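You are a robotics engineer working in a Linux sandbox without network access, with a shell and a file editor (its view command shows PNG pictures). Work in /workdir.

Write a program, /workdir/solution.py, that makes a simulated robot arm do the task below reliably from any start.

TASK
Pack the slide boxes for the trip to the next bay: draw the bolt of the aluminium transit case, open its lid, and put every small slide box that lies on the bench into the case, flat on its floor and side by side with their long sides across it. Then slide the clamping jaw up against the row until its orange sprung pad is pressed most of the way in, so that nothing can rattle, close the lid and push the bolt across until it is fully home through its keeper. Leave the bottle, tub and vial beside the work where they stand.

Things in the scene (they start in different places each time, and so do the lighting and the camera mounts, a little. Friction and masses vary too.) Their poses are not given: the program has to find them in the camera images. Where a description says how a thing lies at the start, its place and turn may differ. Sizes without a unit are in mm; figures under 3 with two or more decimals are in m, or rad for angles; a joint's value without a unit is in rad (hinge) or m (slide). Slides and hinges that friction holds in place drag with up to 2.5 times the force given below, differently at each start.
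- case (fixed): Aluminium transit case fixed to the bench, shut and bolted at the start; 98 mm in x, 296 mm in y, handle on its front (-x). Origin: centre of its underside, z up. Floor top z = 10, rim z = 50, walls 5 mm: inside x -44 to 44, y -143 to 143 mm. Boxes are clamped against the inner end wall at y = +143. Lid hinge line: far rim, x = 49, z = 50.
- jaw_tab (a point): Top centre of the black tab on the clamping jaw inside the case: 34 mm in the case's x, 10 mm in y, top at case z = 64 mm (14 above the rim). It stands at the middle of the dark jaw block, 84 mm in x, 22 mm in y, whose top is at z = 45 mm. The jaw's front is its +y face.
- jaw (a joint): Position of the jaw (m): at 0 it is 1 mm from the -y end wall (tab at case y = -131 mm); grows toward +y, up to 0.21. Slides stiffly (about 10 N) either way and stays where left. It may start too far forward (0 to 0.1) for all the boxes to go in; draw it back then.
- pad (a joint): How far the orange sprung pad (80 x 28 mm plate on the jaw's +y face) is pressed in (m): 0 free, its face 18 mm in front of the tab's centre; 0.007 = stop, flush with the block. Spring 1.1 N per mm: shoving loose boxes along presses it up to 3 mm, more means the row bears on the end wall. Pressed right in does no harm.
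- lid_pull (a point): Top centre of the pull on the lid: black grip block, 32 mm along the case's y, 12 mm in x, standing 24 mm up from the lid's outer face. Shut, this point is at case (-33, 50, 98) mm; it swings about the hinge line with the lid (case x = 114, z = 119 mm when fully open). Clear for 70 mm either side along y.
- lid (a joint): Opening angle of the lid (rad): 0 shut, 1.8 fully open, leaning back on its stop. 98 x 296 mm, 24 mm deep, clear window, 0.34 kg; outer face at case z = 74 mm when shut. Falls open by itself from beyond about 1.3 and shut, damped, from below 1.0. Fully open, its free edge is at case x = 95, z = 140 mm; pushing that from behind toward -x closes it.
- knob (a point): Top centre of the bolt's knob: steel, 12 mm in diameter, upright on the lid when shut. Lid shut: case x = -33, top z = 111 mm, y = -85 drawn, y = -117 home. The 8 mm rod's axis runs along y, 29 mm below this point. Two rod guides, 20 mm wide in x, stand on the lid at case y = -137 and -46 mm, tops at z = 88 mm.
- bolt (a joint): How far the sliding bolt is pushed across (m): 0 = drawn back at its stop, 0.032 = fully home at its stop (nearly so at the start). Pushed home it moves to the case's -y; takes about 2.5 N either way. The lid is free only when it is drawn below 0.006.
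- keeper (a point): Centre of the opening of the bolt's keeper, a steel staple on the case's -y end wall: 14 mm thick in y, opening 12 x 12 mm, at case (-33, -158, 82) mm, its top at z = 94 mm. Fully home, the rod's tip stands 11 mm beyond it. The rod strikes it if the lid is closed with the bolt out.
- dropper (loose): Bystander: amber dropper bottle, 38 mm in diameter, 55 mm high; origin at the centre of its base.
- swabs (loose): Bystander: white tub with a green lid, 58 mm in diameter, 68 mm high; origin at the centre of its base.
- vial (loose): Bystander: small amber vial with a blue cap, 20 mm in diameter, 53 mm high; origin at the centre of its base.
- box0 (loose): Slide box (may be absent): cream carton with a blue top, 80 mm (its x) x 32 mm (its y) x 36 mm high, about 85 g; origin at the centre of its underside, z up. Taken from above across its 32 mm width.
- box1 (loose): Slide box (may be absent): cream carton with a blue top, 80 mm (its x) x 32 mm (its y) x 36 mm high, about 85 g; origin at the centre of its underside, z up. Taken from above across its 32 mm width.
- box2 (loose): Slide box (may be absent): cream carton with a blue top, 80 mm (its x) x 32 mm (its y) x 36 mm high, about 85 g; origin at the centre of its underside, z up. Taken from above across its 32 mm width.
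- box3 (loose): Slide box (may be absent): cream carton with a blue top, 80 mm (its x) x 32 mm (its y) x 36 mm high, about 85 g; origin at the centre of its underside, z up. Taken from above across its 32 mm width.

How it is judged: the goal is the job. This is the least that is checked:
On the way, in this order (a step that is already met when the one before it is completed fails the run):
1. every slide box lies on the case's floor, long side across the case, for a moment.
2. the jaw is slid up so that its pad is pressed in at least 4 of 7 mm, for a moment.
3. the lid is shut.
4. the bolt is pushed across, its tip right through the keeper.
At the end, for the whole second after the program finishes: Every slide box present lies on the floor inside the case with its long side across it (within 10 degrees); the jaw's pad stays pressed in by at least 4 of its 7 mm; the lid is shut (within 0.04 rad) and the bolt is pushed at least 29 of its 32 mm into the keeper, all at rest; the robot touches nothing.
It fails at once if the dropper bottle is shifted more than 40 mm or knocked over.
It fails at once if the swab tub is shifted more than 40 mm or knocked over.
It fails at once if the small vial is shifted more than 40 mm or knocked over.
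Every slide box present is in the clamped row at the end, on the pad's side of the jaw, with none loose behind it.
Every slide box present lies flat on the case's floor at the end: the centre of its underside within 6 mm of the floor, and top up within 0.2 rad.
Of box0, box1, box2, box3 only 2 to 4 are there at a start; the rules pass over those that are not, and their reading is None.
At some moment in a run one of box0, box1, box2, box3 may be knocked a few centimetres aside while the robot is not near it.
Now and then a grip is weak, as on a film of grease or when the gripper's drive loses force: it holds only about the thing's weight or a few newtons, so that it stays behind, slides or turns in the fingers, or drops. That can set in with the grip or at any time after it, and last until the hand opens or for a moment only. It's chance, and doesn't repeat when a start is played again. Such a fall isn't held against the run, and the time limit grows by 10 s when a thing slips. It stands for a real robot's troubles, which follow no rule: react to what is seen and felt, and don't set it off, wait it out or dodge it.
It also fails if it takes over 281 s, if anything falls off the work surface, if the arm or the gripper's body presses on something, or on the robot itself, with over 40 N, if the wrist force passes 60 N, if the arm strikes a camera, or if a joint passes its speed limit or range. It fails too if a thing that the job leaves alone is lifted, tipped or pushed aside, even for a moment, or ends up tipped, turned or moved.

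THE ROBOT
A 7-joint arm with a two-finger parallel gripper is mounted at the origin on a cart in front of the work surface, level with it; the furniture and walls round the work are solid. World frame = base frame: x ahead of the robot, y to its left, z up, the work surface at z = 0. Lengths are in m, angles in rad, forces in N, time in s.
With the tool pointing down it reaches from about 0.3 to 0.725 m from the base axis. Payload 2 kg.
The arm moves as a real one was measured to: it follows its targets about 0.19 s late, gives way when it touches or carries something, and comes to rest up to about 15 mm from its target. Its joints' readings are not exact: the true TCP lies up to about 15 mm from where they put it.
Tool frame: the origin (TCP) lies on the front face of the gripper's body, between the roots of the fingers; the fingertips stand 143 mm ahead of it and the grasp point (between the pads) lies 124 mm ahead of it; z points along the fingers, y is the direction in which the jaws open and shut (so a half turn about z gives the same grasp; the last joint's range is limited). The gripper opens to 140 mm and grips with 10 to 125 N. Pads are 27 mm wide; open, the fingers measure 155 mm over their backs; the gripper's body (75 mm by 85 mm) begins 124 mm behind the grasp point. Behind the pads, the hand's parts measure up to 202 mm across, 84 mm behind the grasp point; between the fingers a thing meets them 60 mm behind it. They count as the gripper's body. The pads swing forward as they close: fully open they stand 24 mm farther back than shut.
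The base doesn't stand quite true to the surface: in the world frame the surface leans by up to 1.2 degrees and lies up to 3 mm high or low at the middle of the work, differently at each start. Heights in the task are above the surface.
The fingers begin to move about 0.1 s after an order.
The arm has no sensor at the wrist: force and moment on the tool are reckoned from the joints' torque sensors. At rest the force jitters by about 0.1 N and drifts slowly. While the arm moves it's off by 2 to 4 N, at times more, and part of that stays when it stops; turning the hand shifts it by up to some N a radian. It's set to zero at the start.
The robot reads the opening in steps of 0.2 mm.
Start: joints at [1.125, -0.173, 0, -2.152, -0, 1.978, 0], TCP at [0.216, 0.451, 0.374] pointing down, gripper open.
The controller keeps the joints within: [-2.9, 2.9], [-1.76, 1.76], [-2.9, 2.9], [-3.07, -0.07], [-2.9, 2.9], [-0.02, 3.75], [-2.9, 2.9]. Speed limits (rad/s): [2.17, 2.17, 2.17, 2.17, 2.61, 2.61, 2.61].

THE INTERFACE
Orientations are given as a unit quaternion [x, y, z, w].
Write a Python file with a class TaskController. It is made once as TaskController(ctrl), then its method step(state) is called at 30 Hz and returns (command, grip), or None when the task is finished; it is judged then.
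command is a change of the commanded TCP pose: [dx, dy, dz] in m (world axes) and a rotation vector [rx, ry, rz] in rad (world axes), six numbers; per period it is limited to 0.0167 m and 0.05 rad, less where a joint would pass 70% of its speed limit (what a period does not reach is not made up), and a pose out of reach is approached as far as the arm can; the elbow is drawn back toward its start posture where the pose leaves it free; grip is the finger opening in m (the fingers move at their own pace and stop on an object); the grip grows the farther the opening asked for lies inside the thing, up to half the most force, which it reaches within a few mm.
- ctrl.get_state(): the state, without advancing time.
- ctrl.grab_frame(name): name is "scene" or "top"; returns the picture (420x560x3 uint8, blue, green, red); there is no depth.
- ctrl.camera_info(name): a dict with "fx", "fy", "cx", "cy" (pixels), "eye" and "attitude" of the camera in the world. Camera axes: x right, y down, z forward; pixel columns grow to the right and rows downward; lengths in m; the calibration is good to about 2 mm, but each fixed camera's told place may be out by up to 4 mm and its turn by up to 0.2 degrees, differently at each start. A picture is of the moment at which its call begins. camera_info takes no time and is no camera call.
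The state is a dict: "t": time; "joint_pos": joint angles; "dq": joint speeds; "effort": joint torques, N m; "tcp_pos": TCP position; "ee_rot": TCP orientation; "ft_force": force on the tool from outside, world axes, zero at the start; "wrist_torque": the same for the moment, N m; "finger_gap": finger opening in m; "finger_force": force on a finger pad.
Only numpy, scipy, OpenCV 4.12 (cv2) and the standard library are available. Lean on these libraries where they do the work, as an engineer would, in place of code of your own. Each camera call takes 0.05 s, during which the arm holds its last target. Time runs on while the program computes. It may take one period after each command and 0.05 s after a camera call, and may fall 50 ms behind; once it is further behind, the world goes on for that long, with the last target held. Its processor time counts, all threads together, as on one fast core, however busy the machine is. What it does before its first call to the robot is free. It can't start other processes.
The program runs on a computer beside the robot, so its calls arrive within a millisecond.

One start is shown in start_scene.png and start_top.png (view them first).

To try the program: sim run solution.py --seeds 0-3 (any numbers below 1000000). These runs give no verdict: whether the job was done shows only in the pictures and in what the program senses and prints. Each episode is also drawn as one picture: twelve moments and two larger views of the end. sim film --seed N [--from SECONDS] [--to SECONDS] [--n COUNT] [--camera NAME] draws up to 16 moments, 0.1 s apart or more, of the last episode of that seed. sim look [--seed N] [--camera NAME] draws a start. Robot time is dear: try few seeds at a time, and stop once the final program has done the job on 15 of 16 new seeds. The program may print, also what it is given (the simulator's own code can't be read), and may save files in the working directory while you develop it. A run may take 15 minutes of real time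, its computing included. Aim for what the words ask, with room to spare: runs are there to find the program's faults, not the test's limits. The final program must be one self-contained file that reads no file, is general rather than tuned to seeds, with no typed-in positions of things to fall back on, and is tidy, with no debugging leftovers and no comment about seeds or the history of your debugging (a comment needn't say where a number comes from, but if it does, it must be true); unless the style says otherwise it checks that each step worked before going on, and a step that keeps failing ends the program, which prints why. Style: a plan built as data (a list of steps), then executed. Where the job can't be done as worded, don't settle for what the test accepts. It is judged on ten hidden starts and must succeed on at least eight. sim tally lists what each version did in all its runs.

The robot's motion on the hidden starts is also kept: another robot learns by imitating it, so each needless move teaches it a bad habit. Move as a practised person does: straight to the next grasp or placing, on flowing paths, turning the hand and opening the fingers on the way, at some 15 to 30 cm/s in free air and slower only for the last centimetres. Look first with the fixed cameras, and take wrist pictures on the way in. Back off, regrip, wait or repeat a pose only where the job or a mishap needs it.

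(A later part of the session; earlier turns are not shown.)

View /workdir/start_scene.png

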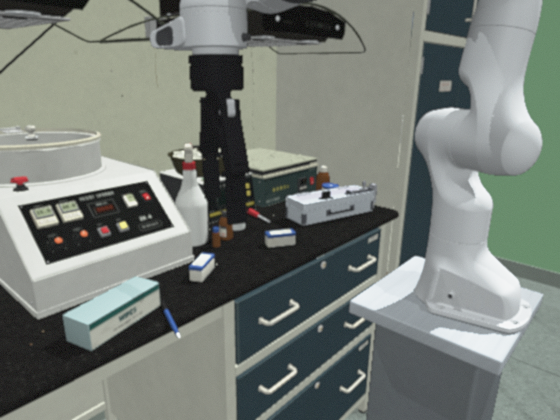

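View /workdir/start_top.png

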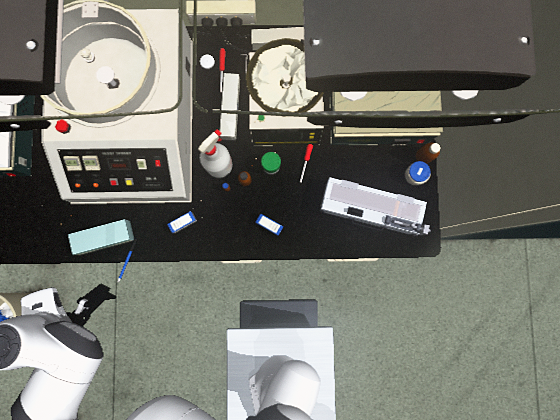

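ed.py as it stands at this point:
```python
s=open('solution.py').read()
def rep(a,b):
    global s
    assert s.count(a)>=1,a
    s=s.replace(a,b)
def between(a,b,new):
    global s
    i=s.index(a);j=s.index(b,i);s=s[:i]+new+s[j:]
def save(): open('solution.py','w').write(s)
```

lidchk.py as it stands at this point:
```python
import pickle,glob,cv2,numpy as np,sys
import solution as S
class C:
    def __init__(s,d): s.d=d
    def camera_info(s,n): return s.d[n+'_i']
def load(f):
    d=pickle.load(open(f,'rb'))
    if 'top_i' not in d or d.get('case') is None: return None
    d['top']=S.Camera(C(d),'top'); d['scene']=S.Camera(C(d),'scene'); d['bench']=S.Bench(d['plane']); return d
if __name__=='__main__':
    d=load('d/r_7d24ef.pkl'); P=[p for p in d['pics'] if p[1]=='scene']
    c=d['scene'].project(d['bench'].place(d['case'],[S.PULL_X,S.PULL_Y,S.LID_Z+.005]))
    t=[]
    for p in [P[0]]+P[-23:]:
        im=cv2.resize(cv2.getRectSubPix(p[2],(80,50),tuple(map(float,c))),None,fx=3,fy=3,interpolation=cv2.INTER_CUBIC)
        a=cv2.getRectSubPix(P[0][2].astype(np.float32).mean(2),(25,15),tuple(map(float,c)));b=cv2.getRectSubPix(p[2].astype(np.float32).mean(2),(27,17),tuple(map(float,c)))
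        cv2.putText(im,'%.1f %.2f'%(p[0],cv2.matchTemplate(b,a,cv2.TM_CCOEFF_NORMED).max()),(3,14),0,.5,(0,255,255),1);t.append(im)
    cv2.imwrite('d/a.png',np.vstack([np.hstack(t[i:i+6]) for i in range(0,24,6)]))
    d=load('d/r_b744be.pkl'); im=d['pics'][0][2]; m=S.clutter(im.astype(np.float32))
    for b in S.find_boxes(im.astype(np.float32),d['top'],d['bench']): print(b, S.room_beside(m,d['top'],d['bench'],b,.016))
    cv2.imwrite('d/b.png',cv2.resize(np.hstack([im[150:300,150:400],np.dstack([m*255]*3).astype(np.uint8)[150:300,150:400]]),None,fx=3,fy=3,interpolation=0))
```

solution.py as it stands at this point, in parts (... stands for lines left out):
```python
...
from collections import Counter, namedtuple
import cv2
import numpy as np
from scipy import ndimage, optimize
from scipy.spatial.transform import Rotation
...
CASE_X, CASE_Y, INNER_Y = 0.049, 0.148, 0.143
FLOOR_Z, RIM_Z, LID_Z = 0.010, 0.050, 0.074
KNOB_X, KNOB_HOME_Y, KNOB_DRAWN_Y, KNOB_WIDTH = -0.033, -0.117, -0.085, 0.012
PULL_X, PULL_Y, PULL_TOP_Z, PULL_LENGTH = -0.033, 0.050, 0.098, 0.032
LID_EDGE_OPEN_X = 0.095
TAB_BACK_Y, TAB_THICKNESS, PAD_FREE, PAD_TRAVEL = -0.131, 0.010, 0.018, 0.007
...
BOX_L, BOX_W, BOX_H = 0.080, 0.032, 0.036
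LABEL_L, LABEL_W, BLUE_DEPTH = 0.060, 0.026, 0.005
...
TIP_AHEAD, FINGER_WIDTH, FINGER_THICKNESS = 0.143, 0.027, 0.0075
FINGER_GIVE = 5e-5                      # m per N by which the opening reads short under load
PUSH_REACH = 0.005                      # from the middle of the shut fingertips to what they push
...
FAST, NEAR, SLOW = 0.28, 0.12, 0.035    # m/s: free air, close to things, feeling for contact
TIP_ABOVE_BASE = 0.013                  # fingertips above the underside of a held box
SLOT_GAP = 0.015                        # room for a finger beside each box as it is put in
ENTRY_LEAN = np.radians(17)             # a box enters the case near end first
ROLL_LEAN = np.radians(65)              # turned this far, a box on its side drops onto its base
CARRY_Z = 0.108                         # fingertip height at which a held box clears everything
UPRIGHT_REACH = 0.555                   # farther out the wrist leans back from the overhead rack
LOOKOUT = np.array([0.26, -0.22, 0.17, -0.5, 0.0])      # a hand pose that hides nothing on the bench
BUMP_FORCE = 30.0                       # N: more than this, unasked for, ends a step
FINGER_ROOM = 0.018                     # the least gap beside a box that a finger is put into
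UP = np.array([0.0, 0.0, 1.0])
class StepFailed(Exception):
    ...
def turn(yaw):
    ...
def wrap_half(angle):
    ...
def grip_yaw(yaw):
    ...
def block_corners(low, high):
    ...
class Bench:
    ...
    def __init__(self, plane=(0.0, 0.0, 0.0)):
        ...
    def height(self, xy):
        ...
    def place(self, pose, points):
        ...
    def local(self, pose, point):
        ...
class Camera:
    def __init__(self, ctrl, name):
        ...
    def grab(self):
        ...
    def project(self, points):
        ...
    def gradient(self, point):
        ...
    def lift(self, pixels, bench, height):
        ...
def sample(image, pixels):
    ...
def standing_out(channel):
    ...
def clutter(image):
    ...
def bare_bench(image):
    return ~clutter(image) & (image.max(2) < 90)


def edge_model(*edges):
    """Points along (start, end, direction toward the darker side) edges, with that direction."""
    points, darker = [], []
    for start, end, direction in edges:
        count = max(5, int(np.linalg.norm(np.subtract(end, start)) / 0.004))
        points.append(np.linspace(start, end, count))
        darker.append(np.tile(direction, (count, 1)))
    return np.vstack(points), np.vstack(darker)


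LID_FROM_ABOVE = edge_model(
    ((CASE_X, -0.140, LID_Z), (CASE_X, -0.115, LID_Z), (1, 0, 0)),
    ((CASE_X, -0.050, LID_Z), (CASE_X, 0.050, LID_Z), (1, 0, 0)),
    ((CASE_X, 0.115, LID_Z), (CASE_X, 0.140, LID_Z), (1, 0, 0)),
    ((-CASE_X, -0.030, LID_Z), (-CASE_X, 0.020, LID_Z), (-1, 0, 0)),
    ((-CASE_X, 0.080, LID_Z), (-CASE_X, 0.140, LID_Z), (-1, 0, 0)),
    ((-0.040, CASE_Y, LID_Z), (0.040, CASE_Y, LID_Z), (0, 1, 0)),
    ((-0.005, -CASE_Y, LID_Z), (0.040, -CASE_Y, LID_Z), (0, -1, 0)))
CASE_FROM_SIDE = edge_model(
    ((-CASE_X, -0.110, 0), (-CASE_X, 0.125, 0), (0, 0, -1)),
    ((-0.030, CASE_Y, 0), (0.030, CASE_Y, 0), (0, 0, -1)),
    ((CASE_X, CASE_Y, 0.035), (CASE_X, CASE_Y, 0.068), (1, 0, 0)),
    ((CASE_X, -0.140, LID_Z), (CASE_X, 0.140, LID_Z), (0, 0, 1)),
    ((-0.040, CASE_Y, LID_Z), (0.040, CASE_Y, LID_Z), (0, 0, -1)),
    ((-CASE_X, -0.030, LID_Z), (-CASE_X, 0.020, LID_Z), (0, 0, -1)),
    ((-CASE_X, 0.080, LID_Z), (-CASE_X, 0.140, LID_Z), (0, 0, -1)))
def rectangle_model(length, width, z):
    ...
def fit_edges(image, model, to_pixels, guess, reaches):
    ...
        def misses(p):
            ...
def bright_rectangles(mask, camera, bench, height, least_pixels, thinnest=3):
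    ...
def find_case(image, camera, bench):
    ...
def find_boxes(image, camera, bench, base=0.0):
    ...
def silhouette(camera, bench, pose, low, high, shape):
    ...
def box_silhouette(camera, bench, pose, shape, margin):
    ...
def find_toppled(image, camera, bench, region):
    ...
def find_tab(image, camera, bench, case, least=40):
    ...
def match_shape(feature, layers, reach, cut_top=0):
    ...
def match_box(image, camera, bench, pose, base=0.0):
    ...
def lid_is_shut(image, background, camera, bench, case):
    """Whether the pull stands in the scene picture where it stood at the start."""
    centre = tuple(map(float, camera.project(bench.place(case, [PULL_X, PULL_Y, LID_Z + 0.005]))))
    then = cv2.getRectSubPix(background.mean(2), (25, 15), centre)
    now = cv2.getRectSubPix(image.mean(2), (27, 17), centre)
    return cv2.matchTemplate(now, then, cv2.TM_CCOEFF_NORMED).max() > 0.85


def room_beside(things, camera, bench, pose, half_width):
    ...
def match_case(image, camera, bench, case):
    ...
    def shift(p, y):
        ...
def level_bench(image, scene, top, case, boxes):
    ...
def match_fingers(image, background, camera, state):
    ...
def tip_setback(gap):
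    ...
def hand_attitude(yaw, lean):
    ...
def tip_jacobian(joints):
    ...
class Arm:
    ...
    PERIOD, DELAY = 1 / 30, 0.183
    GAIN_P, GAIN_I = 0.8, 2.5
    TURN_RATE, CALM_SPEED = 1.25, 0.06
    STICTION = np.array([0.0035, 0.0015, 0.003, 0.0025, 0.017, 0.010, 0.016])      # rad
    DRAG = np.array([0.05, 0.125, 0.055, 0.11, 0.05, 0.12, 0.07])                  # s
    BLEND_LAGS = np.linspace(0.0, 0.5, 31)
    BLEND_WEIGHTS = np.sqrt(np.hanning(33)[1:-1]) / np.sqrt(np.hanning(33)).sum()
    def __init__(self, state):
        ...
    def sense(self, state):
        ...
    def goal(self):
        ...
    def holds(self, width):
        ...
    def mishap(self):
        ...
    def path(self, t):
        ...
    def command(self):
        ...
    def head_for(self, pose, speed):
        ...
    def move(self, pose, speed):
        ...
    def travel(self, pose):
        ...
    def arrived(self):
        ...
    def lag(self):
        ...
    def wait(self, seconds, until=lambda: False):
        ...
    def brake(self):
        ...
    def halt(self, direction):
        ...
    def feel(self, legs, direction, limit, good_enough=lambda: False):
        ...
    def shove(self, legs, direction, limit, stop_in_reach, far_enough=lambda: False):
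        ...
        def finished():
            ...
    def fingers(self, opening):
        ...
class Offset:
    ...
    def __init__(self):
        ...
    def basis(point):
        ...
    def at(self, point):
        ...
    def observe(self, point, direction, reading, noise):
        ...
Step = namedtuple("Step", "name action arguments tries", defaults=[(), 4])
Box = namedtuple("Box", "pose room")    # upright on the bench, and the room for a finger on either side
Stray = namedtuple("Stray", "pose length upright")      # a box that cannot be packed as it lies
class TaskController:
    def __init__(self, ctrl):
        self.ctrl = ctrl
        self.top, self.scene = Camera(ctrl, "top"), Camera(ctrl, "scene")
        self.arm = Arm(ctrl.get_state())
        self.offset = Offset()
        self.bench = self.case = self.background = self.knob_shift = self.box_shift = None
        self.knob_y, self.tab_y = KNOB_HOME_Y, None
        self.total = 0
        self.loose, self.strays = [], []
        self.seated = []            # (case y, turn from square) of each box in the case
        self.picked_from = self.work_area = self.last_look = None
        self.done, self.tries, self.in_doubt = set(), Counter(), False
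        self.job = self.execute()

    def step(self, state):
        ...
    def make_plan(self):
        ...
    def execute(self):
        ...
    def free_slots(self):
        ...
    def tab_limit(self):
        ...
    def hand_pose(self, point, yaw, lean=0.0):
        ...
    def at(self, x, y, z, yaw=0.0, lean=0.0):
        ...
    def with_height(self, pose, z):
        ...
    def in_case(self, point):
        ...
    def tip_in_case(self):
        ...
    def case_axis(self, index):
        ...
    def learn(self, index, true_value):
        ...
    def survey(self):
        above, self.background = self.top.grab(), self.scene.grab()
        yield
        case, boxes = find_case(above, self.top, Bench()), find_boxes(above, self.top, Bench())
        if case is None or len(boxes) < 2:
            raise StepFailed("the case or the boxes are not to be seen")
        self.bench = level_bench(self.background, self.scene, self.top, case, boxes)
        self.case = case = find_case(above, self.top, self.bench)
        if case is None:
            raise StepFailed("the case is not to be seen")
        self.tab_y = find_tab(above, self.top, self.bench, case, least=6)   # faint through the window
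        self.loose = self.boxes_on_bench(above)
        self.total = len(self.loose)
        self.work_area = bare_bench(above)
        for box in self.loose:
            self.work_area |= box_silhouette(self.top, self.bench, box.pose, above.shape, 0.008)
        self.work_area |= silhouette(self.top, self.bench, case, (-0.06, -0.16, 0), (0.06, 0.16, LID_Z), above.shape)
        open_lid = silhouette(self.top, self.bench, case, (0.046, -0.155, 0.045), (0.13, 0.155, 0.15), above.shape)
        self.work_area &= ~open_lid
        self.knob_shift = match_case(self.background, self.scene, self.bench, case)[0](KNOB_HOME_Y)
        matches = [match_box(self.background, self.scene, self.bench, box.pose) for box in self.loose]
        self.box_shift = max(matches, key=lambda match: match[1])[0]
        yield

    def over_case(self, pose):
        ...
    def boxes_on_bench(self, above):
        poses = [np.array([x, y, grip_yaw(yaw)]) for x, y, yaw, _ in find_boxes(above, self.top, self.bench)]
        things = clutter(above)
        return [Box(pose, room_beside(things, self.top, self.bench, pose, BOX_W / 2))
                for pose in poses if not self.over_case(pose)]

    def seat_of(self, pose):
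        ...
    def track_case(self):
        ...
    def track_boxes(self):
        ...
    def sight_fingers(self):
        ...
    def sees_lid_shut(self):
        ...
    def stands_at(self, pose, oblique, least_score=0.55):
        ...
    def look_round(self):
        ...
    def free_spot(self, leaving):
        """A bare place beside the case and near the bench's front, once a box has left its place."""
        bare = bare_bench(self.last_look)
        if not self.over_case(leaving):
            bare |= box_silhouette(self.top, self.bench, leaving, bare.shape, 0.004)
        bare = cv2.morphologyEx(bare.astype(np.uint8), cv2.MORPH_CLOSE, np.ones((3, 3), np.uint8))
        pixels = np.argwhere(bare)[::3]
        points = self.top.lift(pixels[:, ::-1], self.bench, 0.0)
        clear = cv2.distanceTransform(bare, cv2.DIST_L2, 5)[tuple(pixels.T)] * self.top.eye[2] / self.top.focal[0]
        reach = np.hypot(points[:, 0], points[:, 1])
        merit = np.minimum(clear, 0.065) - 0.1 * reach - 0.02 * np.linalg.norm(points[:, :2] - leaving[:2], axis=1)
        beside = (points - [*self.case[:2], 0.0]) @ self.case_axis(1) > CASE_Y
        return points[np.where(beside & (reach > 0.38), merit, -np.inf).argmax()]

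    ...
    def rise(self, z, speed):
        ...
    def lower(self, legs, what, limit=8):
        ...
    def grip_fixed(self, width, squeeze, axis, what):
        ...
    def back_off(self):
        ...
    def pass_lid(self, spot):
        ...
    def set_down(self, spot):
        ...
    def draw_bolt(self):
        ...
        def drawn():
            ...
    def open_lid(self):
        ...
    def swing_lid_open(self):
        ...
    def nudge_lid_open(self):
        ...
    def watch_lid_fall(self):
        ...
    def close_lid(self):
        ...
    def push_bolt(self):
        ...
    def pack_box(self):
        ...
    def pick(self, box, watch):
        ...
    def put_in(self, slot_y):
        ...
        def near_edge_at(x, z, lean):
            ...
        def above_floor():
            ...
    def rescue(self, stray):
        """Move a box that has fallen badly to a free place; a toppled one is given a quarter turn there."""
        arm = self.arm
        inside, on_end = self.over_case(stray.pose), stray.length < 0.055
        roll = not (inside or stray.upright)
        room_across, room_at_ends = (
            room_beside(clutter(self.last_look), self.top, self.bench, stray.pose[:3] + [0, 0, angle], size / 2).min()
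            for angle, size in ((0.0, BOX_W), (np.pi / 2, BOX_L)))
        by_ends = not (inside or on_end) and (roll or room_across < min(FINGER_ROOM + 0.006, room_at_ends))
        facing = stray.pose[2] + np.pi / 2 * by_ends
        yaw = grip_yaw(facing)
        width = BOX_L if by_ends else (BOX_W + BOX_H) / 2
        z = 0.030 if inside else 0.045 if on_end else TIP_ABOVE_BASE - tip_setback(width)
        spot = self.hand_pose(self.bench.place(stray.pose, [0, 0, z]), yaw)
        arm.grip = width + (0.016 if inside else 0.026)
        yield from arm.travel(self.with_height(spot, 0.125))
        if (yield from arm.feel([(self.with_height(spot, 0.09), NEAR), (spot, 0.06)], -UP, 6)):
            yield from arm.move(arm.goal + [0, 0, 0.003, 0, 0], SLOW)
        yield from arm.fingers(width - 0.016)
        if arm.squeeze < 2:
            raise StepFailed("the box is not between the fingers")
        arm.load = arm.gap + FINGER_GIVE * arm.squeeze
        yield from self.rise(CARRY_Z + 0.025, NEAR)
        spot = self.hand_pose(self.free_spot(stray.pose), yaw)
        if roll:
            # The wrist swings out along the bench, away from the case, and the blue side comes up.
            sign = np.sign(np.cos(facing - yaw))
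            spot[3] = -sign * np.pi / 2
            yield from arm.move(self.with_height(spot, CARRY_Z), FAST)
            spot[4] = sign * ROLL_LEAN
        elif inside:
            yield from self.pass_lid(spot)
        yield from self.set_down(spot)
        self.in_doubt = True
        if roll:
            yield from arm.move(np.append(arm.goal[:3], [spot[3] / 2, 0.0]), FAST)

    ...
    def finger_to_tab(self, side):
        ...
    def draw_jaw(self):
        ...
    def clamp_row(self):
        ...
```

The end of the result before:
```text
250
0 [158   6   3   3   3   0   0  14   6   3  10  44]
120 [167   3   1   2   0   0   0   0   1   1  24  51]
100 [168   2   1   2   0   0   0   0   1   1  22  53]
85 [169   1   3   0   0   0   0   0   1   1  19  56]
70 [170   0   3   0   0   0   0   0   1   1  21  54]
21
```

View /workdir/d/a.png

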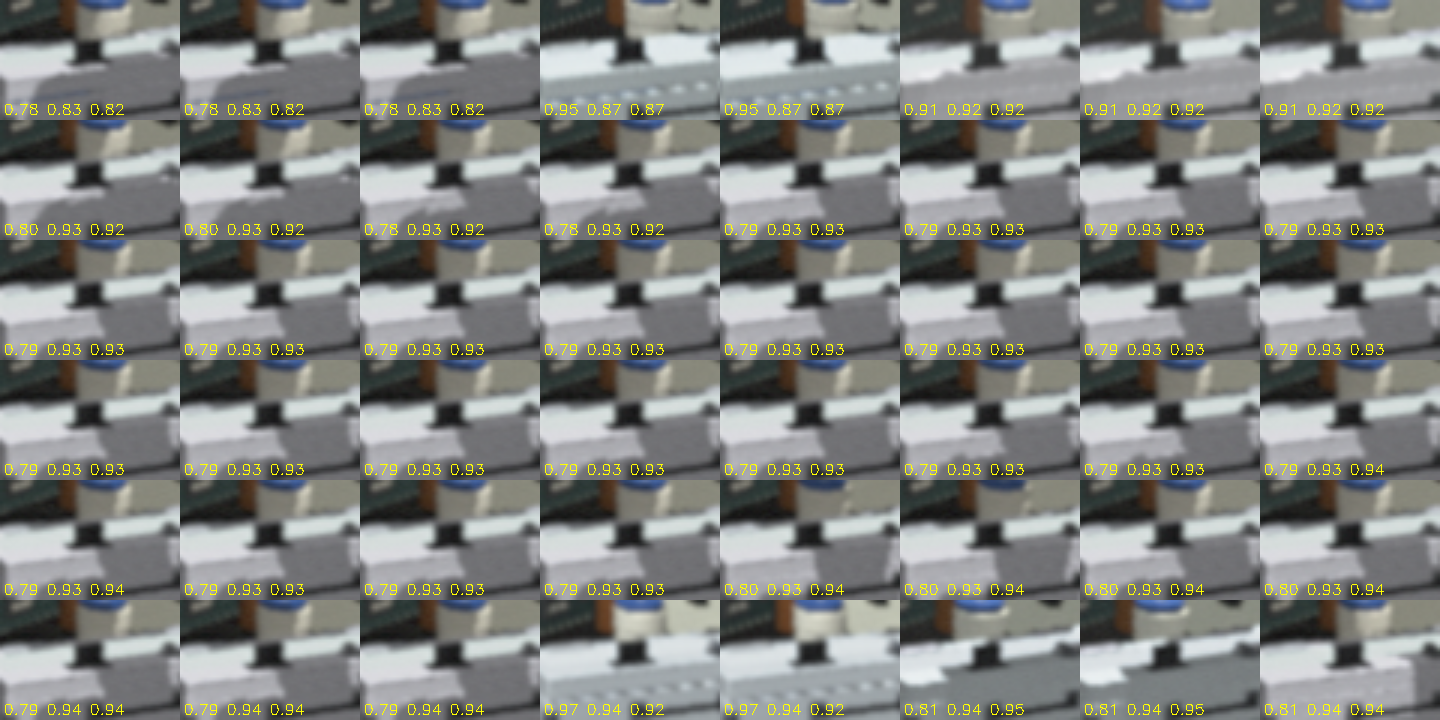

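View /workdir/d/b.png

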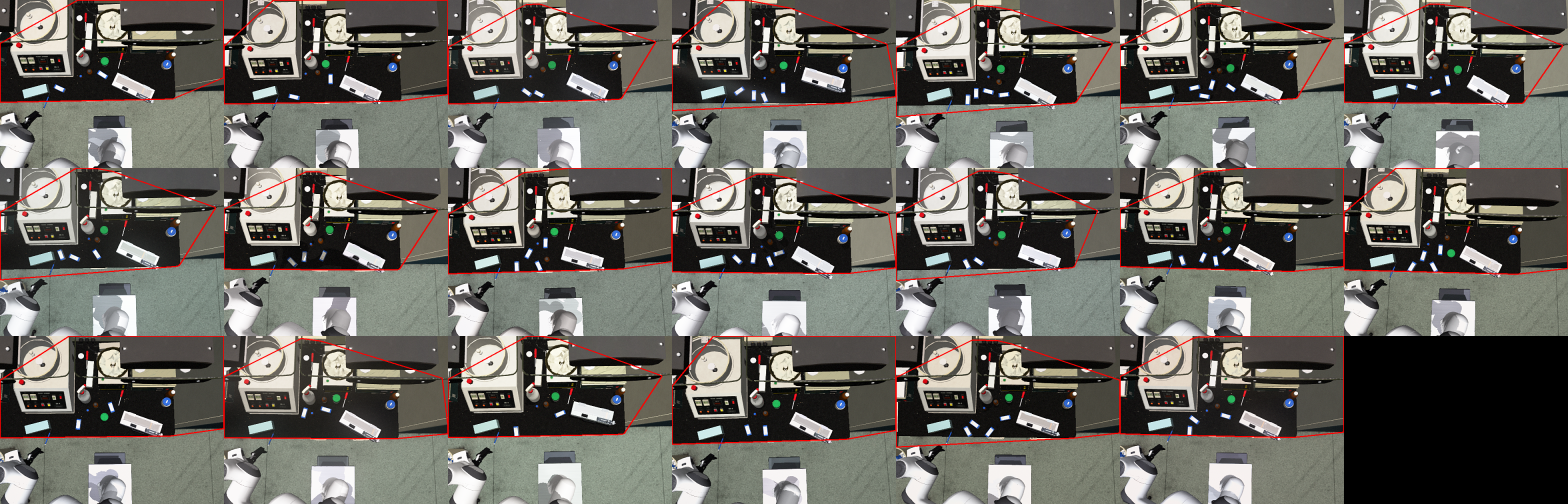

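```bash
cd /workdir && python3 - <<'E'
from ed import *
rep('''    then = cv2.getRectSubPix(background.mean(2), (25, 15), centre)
    now = cv2.getRectSubPix(image.mean(2), (27, 17), centre)
    return cv2.matchTemplate(now, then, cv2.TM_CCOEFF_NORMED).max() > 0.85
''','''    shade = 85      # aluminium is brighter than this even in the arm's shadow
    then = np.minimum(cv2.getRectSubPix(background.mean(2), (25, 15), centre), shade)
    now = np.minimum(cv2.getRectSubPix(image.mean(2), (27, 17), centre), shade)
    return cv2.matchTemplate(now, then, cv2.TM_CCOEFF_NORMED).max() > 0.8
''')
rep('''    return ~clutter(image) & (image.max(2) < 90)
''','''    return ~clutter(image) & (image.max(2) < 90)


def bench_top(image):
    """Mask of the top picture beyond the front edge of the bench, which is its largest dark patch."""
    bare = cv2.morphologyEx(bare_bench(image).astype(np.uint8), cv2.MORPH_OPEN, np.ones((7, 7), np.uint8))
    _, labels, stats, _ = cv2.connectedComponentsWithStats(bare)
    rows, columns = np.indices(bare.shape)
    front = np.where(labels == 1 + stats[1:, cv2.CC_STAT_AREA].argmax(), rows, 0).max(0)
    edge = np.column_stack([columns[0], front])[np.abs(front - np.median(front[front > 0])) < 12]
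    dx, dy, x, y = cv2.fitLine(edge.astype(np.float32), cv2.DIST_L1, 0, 0.01, 0.01).ravel()
    return rows < y + (columns - x) * dy / dx
''')
save()
E
cat > t3.py <<'E'
from lidchk import *
import time
T=[];ims=[]
for f in sorted(glob.glob('d/*.pkl')):
    d=pickle.load(open(f,'rb'))
    try: P=[p[2] for p in d['pics'] if p[1]=='top']; ims.append(P[0])
    except Exception as e: print(f,type(d), list(d)[:6] if isinstance(d,dict) else '')
print(len(ims))
for im in ims:
    t=time.time();m=S.bench_top(im.astype(np.float32));t=time.time()-t
    o=im.copy();o[~m]=o[~m]//2+np.array([0,0,100],np.uint8);T.append(cv2.resize(o[170:300],None,fx=.55,fy=.55,interpolation=cv2.INTER_AREA))
print(t)
while len(T)%5:T.append(T[0]*0)
cv2.imwrite('d/b.png',np.vstack([np.hstack(T[i:i+5]) for i in range(0,len(T),5)]))
E
python3 t3.py
```

View /workdir/d/b.png

```text
d/e1.pkl <class 'tuple'> 
d/e2.pkl <class 'list'> 
d/s0.pkl <class 'dict'> ['scene', 'scene_i', 'top', 'top_i', 'st']
d/s1.pkl <class 'dict'> ['scene', 'scene_i', 'top', 'top_i', 'st']
d/s2.pkl <class 'dict'> ['scene', 'scene_i', 'top', 'top_i', 'st']
d/s3.pkl <class 'dict'> ['scene', 'scene_i', 'top', 'top_i', 'st']
d/s4.pkl <class 'dict'> ['scene', 'scene_i', 'top', 'top_i', 'st']
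d/s5.pkl <class 'dict'> ['scene', 'scene_i', 'top', 'top_i', 'st']
d/s6.pkl <class 'dict'> ['scene', 'scene_i', 'top', 'top_i', 'st']
d/s7.pkl <class 'dict'> ['scene', 'scene_i', 'top', 'top_i', 'st']
d/v_0277d6.pkl <class 'tuple'> 
d/v_027e3b.pkl <class 'tuple'> 
d/v_0c4326.pkl <class 'tuple'> 
d/v_0d3833.pkl <class 'tuple'> 
d/v_12047c.pkl <class 'tuple'> 
d/v_187d81.pkl <class 'tuple'> 
d/v_1954ad.pkl <class 'tuple'> 
d/v_1b1d42.pkl <class 'tuple'> 
d/v_327ad1.pkl <class 'tuple'> 
d/v_3dc3d8.pkl <class 'tuple'> 
d/v_4a0761.pkl <class 'tuple'> 
d/v_6ca81f.pkl <class 'tuple'> 
d/v_7373a1.pkl <class 'tuple'> 
d/v_9993de.pkl <class 'tuple'> 
d/v_a00546.pkl <class 'tuple'> 
d/v_a00982.pkl <class 'tuple'> 
d/v_a645a9.pkl <class 'tuple'> 
d/v_ab7977.pkl <class 'tuple'> 
d/v_c7daa6.pkl <class 'tuple'> 
d/v_d28654.pkl <class 'tuple'> 
d/v_d6b496.pkl <class 'tuple'> 
d/v_e537c1.pkl <class 'tuple'> 
d/v_f13bfb.pkl <class 'tuple'> 
d/v_f89fe6.pkl <class 'tuple'> 
21
0.024693012237548828
```

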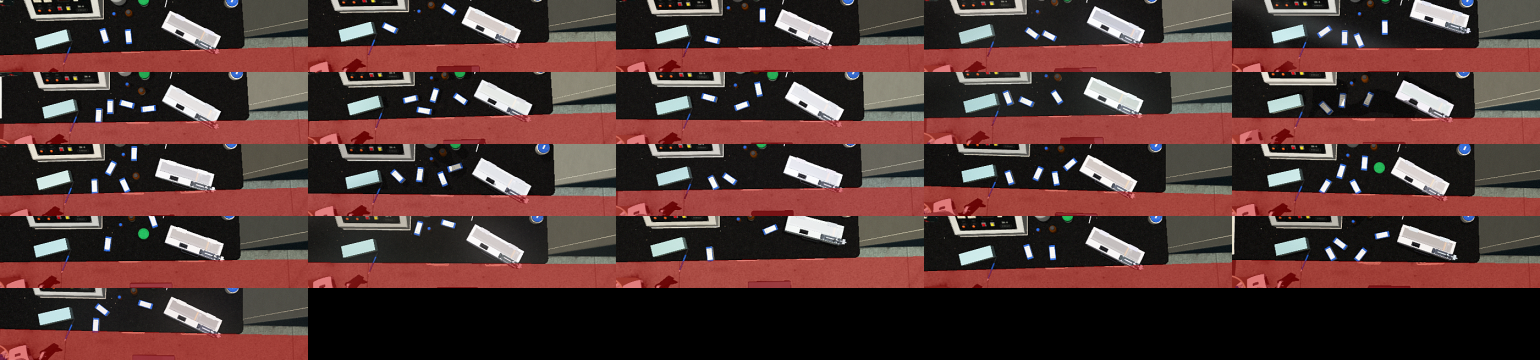

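```bash
cd /workdir && python3 - <<'E'
from ed import *
between('def bench_top(image):','    edge = np.column_stack','''def bench_top(image, around_boxes):
    """Mask of the top picture beyond the front edge of the bench, the dark patch on which the boxes lie."""
    bare = cv2.morphologyEx(bare_bench(image).astype(np.uint8), cv2.MORPH_OPEN, np.ones((7, 7), np.uint8))
    labels = cv2.connectedComponents(bare)[1]
    patch = np.isin(labels, labels[around_boxes]) & (bare > 0)
    rows, columns = np.indices(bare.shape)
    front = np.where(patch, rows, 0).max(0)
''')
rep("""        self.loose = self.boxes_on_bench(above)
        self.total = len(self.loose)
        self.work_area = bare_bench(above)
""","""        around_boxes = np.any([box_silhouette(self.top, self.bench, pose, above.shape, 0.04) for pose in boxes], 0)
        self.on_bench = bench_top(above, around_boxes)
        self.loose = self.boxes_on_bench(above)
        self.total = len(self.loose)
        self.work_area = bare_bench(above) & self.on_bench
""")
rep("        things = clutter(above)\n","        things = clutter(above) & self.on_bench\n")
rep("        bare = bare_bench(self.last_look)\n","        bare = bare_bench(self.last_look) & self.on_bench\n")
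rep("self.picked_from = self.work_area = self.last_look = None","self.picked_from = self.on_bench = self.work_area = self.last_look = None")
rep("""        room_across, room_at_ends = (
            room_beside(clutter(self.last_look), self.top,""","""        things = clutter(self.last_look) & self.on_bench
        room_across, room_at_ends = (
            room_beside(things, self.top,""")
save()
E
python3 -c "
import pickle;d=pickle.load(open('d/v_0277d6.pkl','rb'));print([ (type(x), getattr(x,'shape',None), list(x) if isinstance(x,dict) else '') for x in d])"
```

```text
[(<class 'numpy.ndarray'>, (420, 560, 3), ''), (<class 'numpy.ndarray'>, (420, 560, 3), ''), (<class 'dict'>, None, ['fx', 'fy', 'cx', 'cy', 'eye', 'attitude']), (<class 'dict'>, None, ['fx', 'fy', 'cx', 'cy', 'eye', 'attitude']), (<class 'numpy.ndarray'>, (3,), ''), (<class 'numpy.ndarray'>, (3,), ''), (<class 'list'>, None, ''), (<class 'numpy.float64'>, (), '')]
```

```bash
cd /workdir && cat > t3.py <<'E'
from lidchk import *
T=[];ims=[]
for f in sorted(glob.glob('d/*.pkl')):
    d=pickle.load(open(f,'rb'))
    if f.startswith('d/r_'): ims.append((d['pics'][0][2],d['top_i']))
    elif f.startswith('d/s'): ims.append((d['top'],d['top_i']))
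    elif f.startswith('d/v_'):
        k=0 if d[2]['eye'][2]>d[3]['eye'][2] else 1
        ims.append((d[k],d[2+k]))
for im,info in ims:
    I=im.astype(np.float32); cam=S.Camera(C({'top_i':info}),'top'); b=S.Bench()
    boxes=S.find_boxes(I,cam,b)
    m=S.bench_top(I,np.any([S.box_silhouette(cam,b,p,im.shape,.04) for p in boxes],0))
    r=m[:,230].sum(); print('%.3f'%cam.lift([230,r],b,0)[0],end=' ')
    o=im.astype(np.uint8);o[~m]=o[~m]//2+np.array([0,0,100],np.uint8);T.append(cv2.resize(o[170:300],None,fx=.5,fy=.5,interpolation=cv2.INTER_AREA))
while len(T)%5:T.append(T[0]*0)
cv2.imwrite('d/b.png',np.vstack([np.hstack(T[i:i+5]) for i in range(0,len(T),5)]))
E
python3 t3.py
```

View /workdir/d/b.png

```text
0.356 0.354 0.356 0.355 0.354 0.357 0.359 0.355 0.355 0.353 0.348 0.354 0.354 0.352 0.353 0.351 0.354 0.350 0.361 0.356 
Traceback (most recent call last):
  File "/workdir/t3.py", line 11, in <module>
    I=im.astype(np.float32); cam=S.Camera(C({'top_i':info}),'top'); b=S.Bench()
      ^^^^^^^^^
AttributeError: 'list' object has no attribute 'astype'
```

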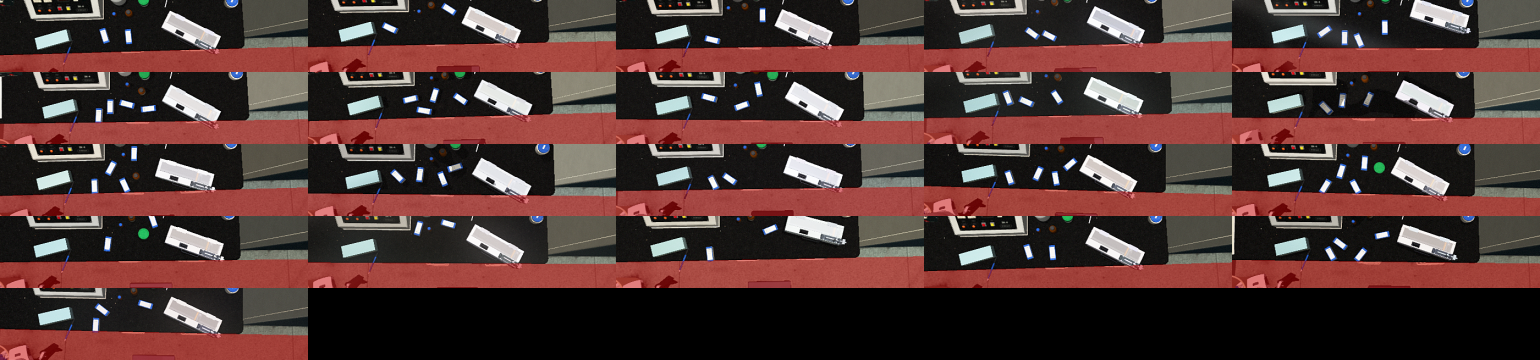

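```bash
cd /workdir && sed -i "s/ims.append((d\['top'\],d\['top_i'\]))/ims.append((np.array(d['top'][0]),d['top_i']))/" t3.py && python3 t3.py
```

```text
0.356 0.354 0.356 0.355 0.354 0.357 0.359 0.355 0.355 0.353 0.348 0.354 0.354 0.352 0.353 0.351 0.354 0.350 0.361 0.356 0.359 0.354 0.357 0.354 0.350 0.354 0.356 0.356 0.351 0.352 0.353 0.355 0.354 0.349 0.357 0.353 0.353 0.356 0.352 0.354 0.353 0.357 0.359 0.350 0.357 0.360 0.351 0.356 0.349 0.355 0.349 0.357
```

```bash
cd /workdir && awk 'length>120{print FILENAME":"NR}' solution.py; md5sum solution.py && sim run solution.py --seeds 204-207 | grep -v drawn; cat > ends.py <<'E'
import sys,glob,cv2,numpy as np,os
T=[]
for s in sys.argv[1:]:
    f=max(glob.glob(f'pics/film_*_{s}.png'),key=os.path.getmtime);im=cv2.imread(f)
    a=cv2.resize(im[60:200,60:240],(386,300),interpolation=cv2.INTER_CUBIC)
    b=cv2.resize(im[675+150:675+300,170:490],(640,300),interpolation=cv2.INTER_CUBIC)
    c=cv2.resize(im[675+170:675+290,600+200:600+440],(600,300),interpolation=cv2.INTER_CUBIC)
    r=np.hstack([a,c,b]);cv2.putText(r,s,(5,25),0,.8,(0,255,255),2);T.append(r)
cv2.imwrite('d/a.png',np.vstack(T))
E
python3 ends.py 204 205 206 207
```

View /workdir/d/a.png

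```text
6c27b3d09a7de031d7dec154b1dd0fba  solution.py
seed 204: ran (48.04 s, 0.14 s of it while the program computed)
  peaks (forces smoothed over 0.04 s; joint_speed as a share of its limit): {'wrist_N': 29.22, 'joint_speed': 0.56}
  printed:
    Done: the boxes are clamped and the case is shut and bolted.
seed 205: ran (49.43 s, 0.15 s of it while the program computed)
  peaks (forces smoothed over 0.04 s; joint_speed as a share of its limit): {'wrist_N': 30.62, 'joint_speed': 0.56}
  printed:
    Done: the boxes are clamped and the case is shut and bolted.
seed 206: ran (41.97 s, 0.13 s of it while the program computed)
  peaks (forces smoothed over 0.04 s; joint_speed as a share of its limit): {'wrist_N': 28.57, 'joint_speed': 0.56}
  printed:
    Done: the boxes are clamped and the case is shut and bolted.
seed 207: ran (48.5 s, 0.13 s of it while the program computed)
  peaks (forces smoothed over 0.04 s; joint_speed as a share of its limit): {'wrist_N': 25.28, 'joint_speed': 0.55}
  printed:
    Done: the boxes are clamped and the case is shut and bolted.
4 run
```

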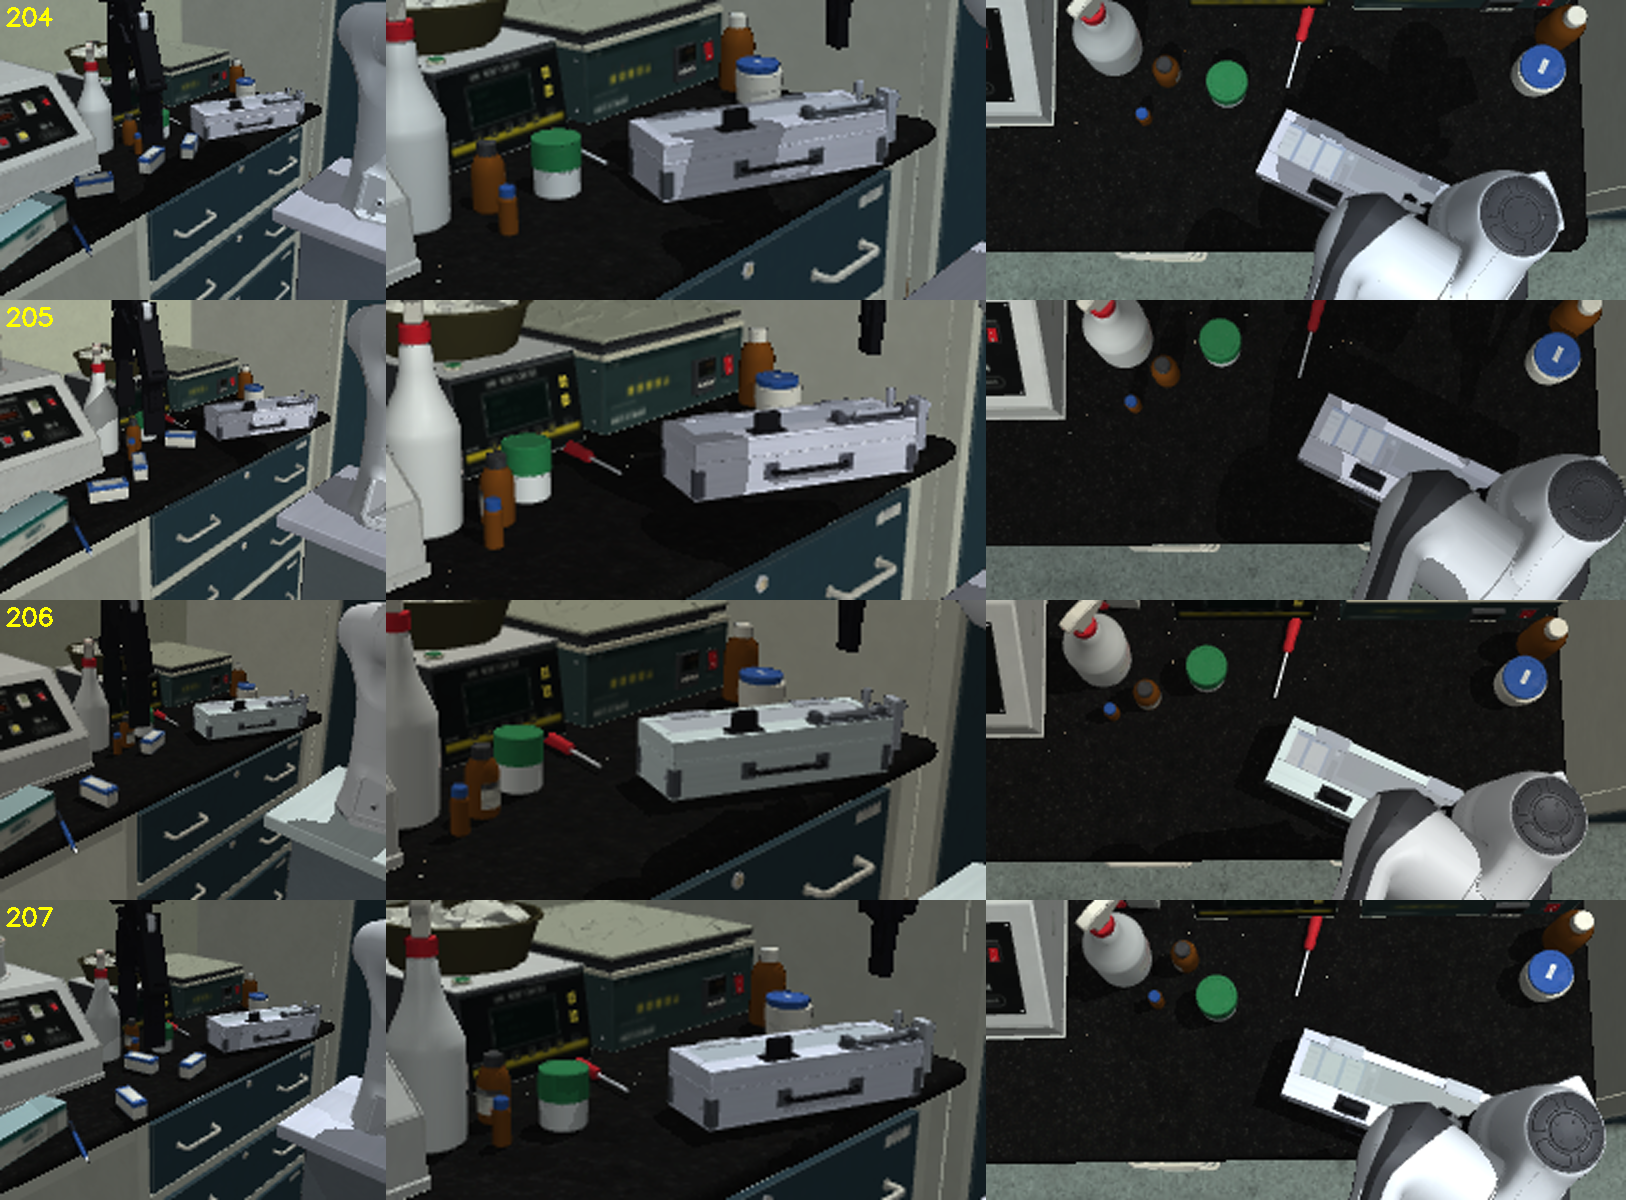

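```bash
cd /workdir && sim run solution.py --seeds 208-211 | grep -v drawn; python3 ends.py 208 209 210 211
```

View /workdir/d/a.png

```text
seed 208: ran (49.73 s, 0.12 s of it while the program computed)
  peaks (forces smoothed over 0.04 s; joint_speed as a share of its limit): {'wrist_N': 32.06, 'joint_speed': 0.56}
  printed:
    Done: the boxes are clamped and the case is shut and bolted.
seed 209: ran (61.23 s, 0.15 s of it while the program computed)
  peaks (forces smoothed over 0.04 s; joint_speed as a share of its limit): {'wrist_N': 31.44, 'joint_speed': 0.55}
  printed:
    Done: the boxes are clamped and the case is shut and bolted.
seed 210: ran (60.43 s, 0.12 s of it while the program computed)
  peaks (forces smoothed over 0.04 s; joint_speed as a share of its limit): {'wrist_N': 23.06, 'joint_speed': 0.56}
  printed:
    Done: the boxes are clamped and the case is shut and bolted.
seed 211: ran (57.47 s, 0.12 s of it while the program computed)
  peaks (forces smoothed over 0.04 s; joint_speed as a share of its limit): {'wrist_N': 26.44, 'joint_speed': 0.55}
  printed:
    31.6 s, pack box 3: the fingers came down on something
    Done: the boxes are clamped and the case is shut and bolted.
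4 run
```

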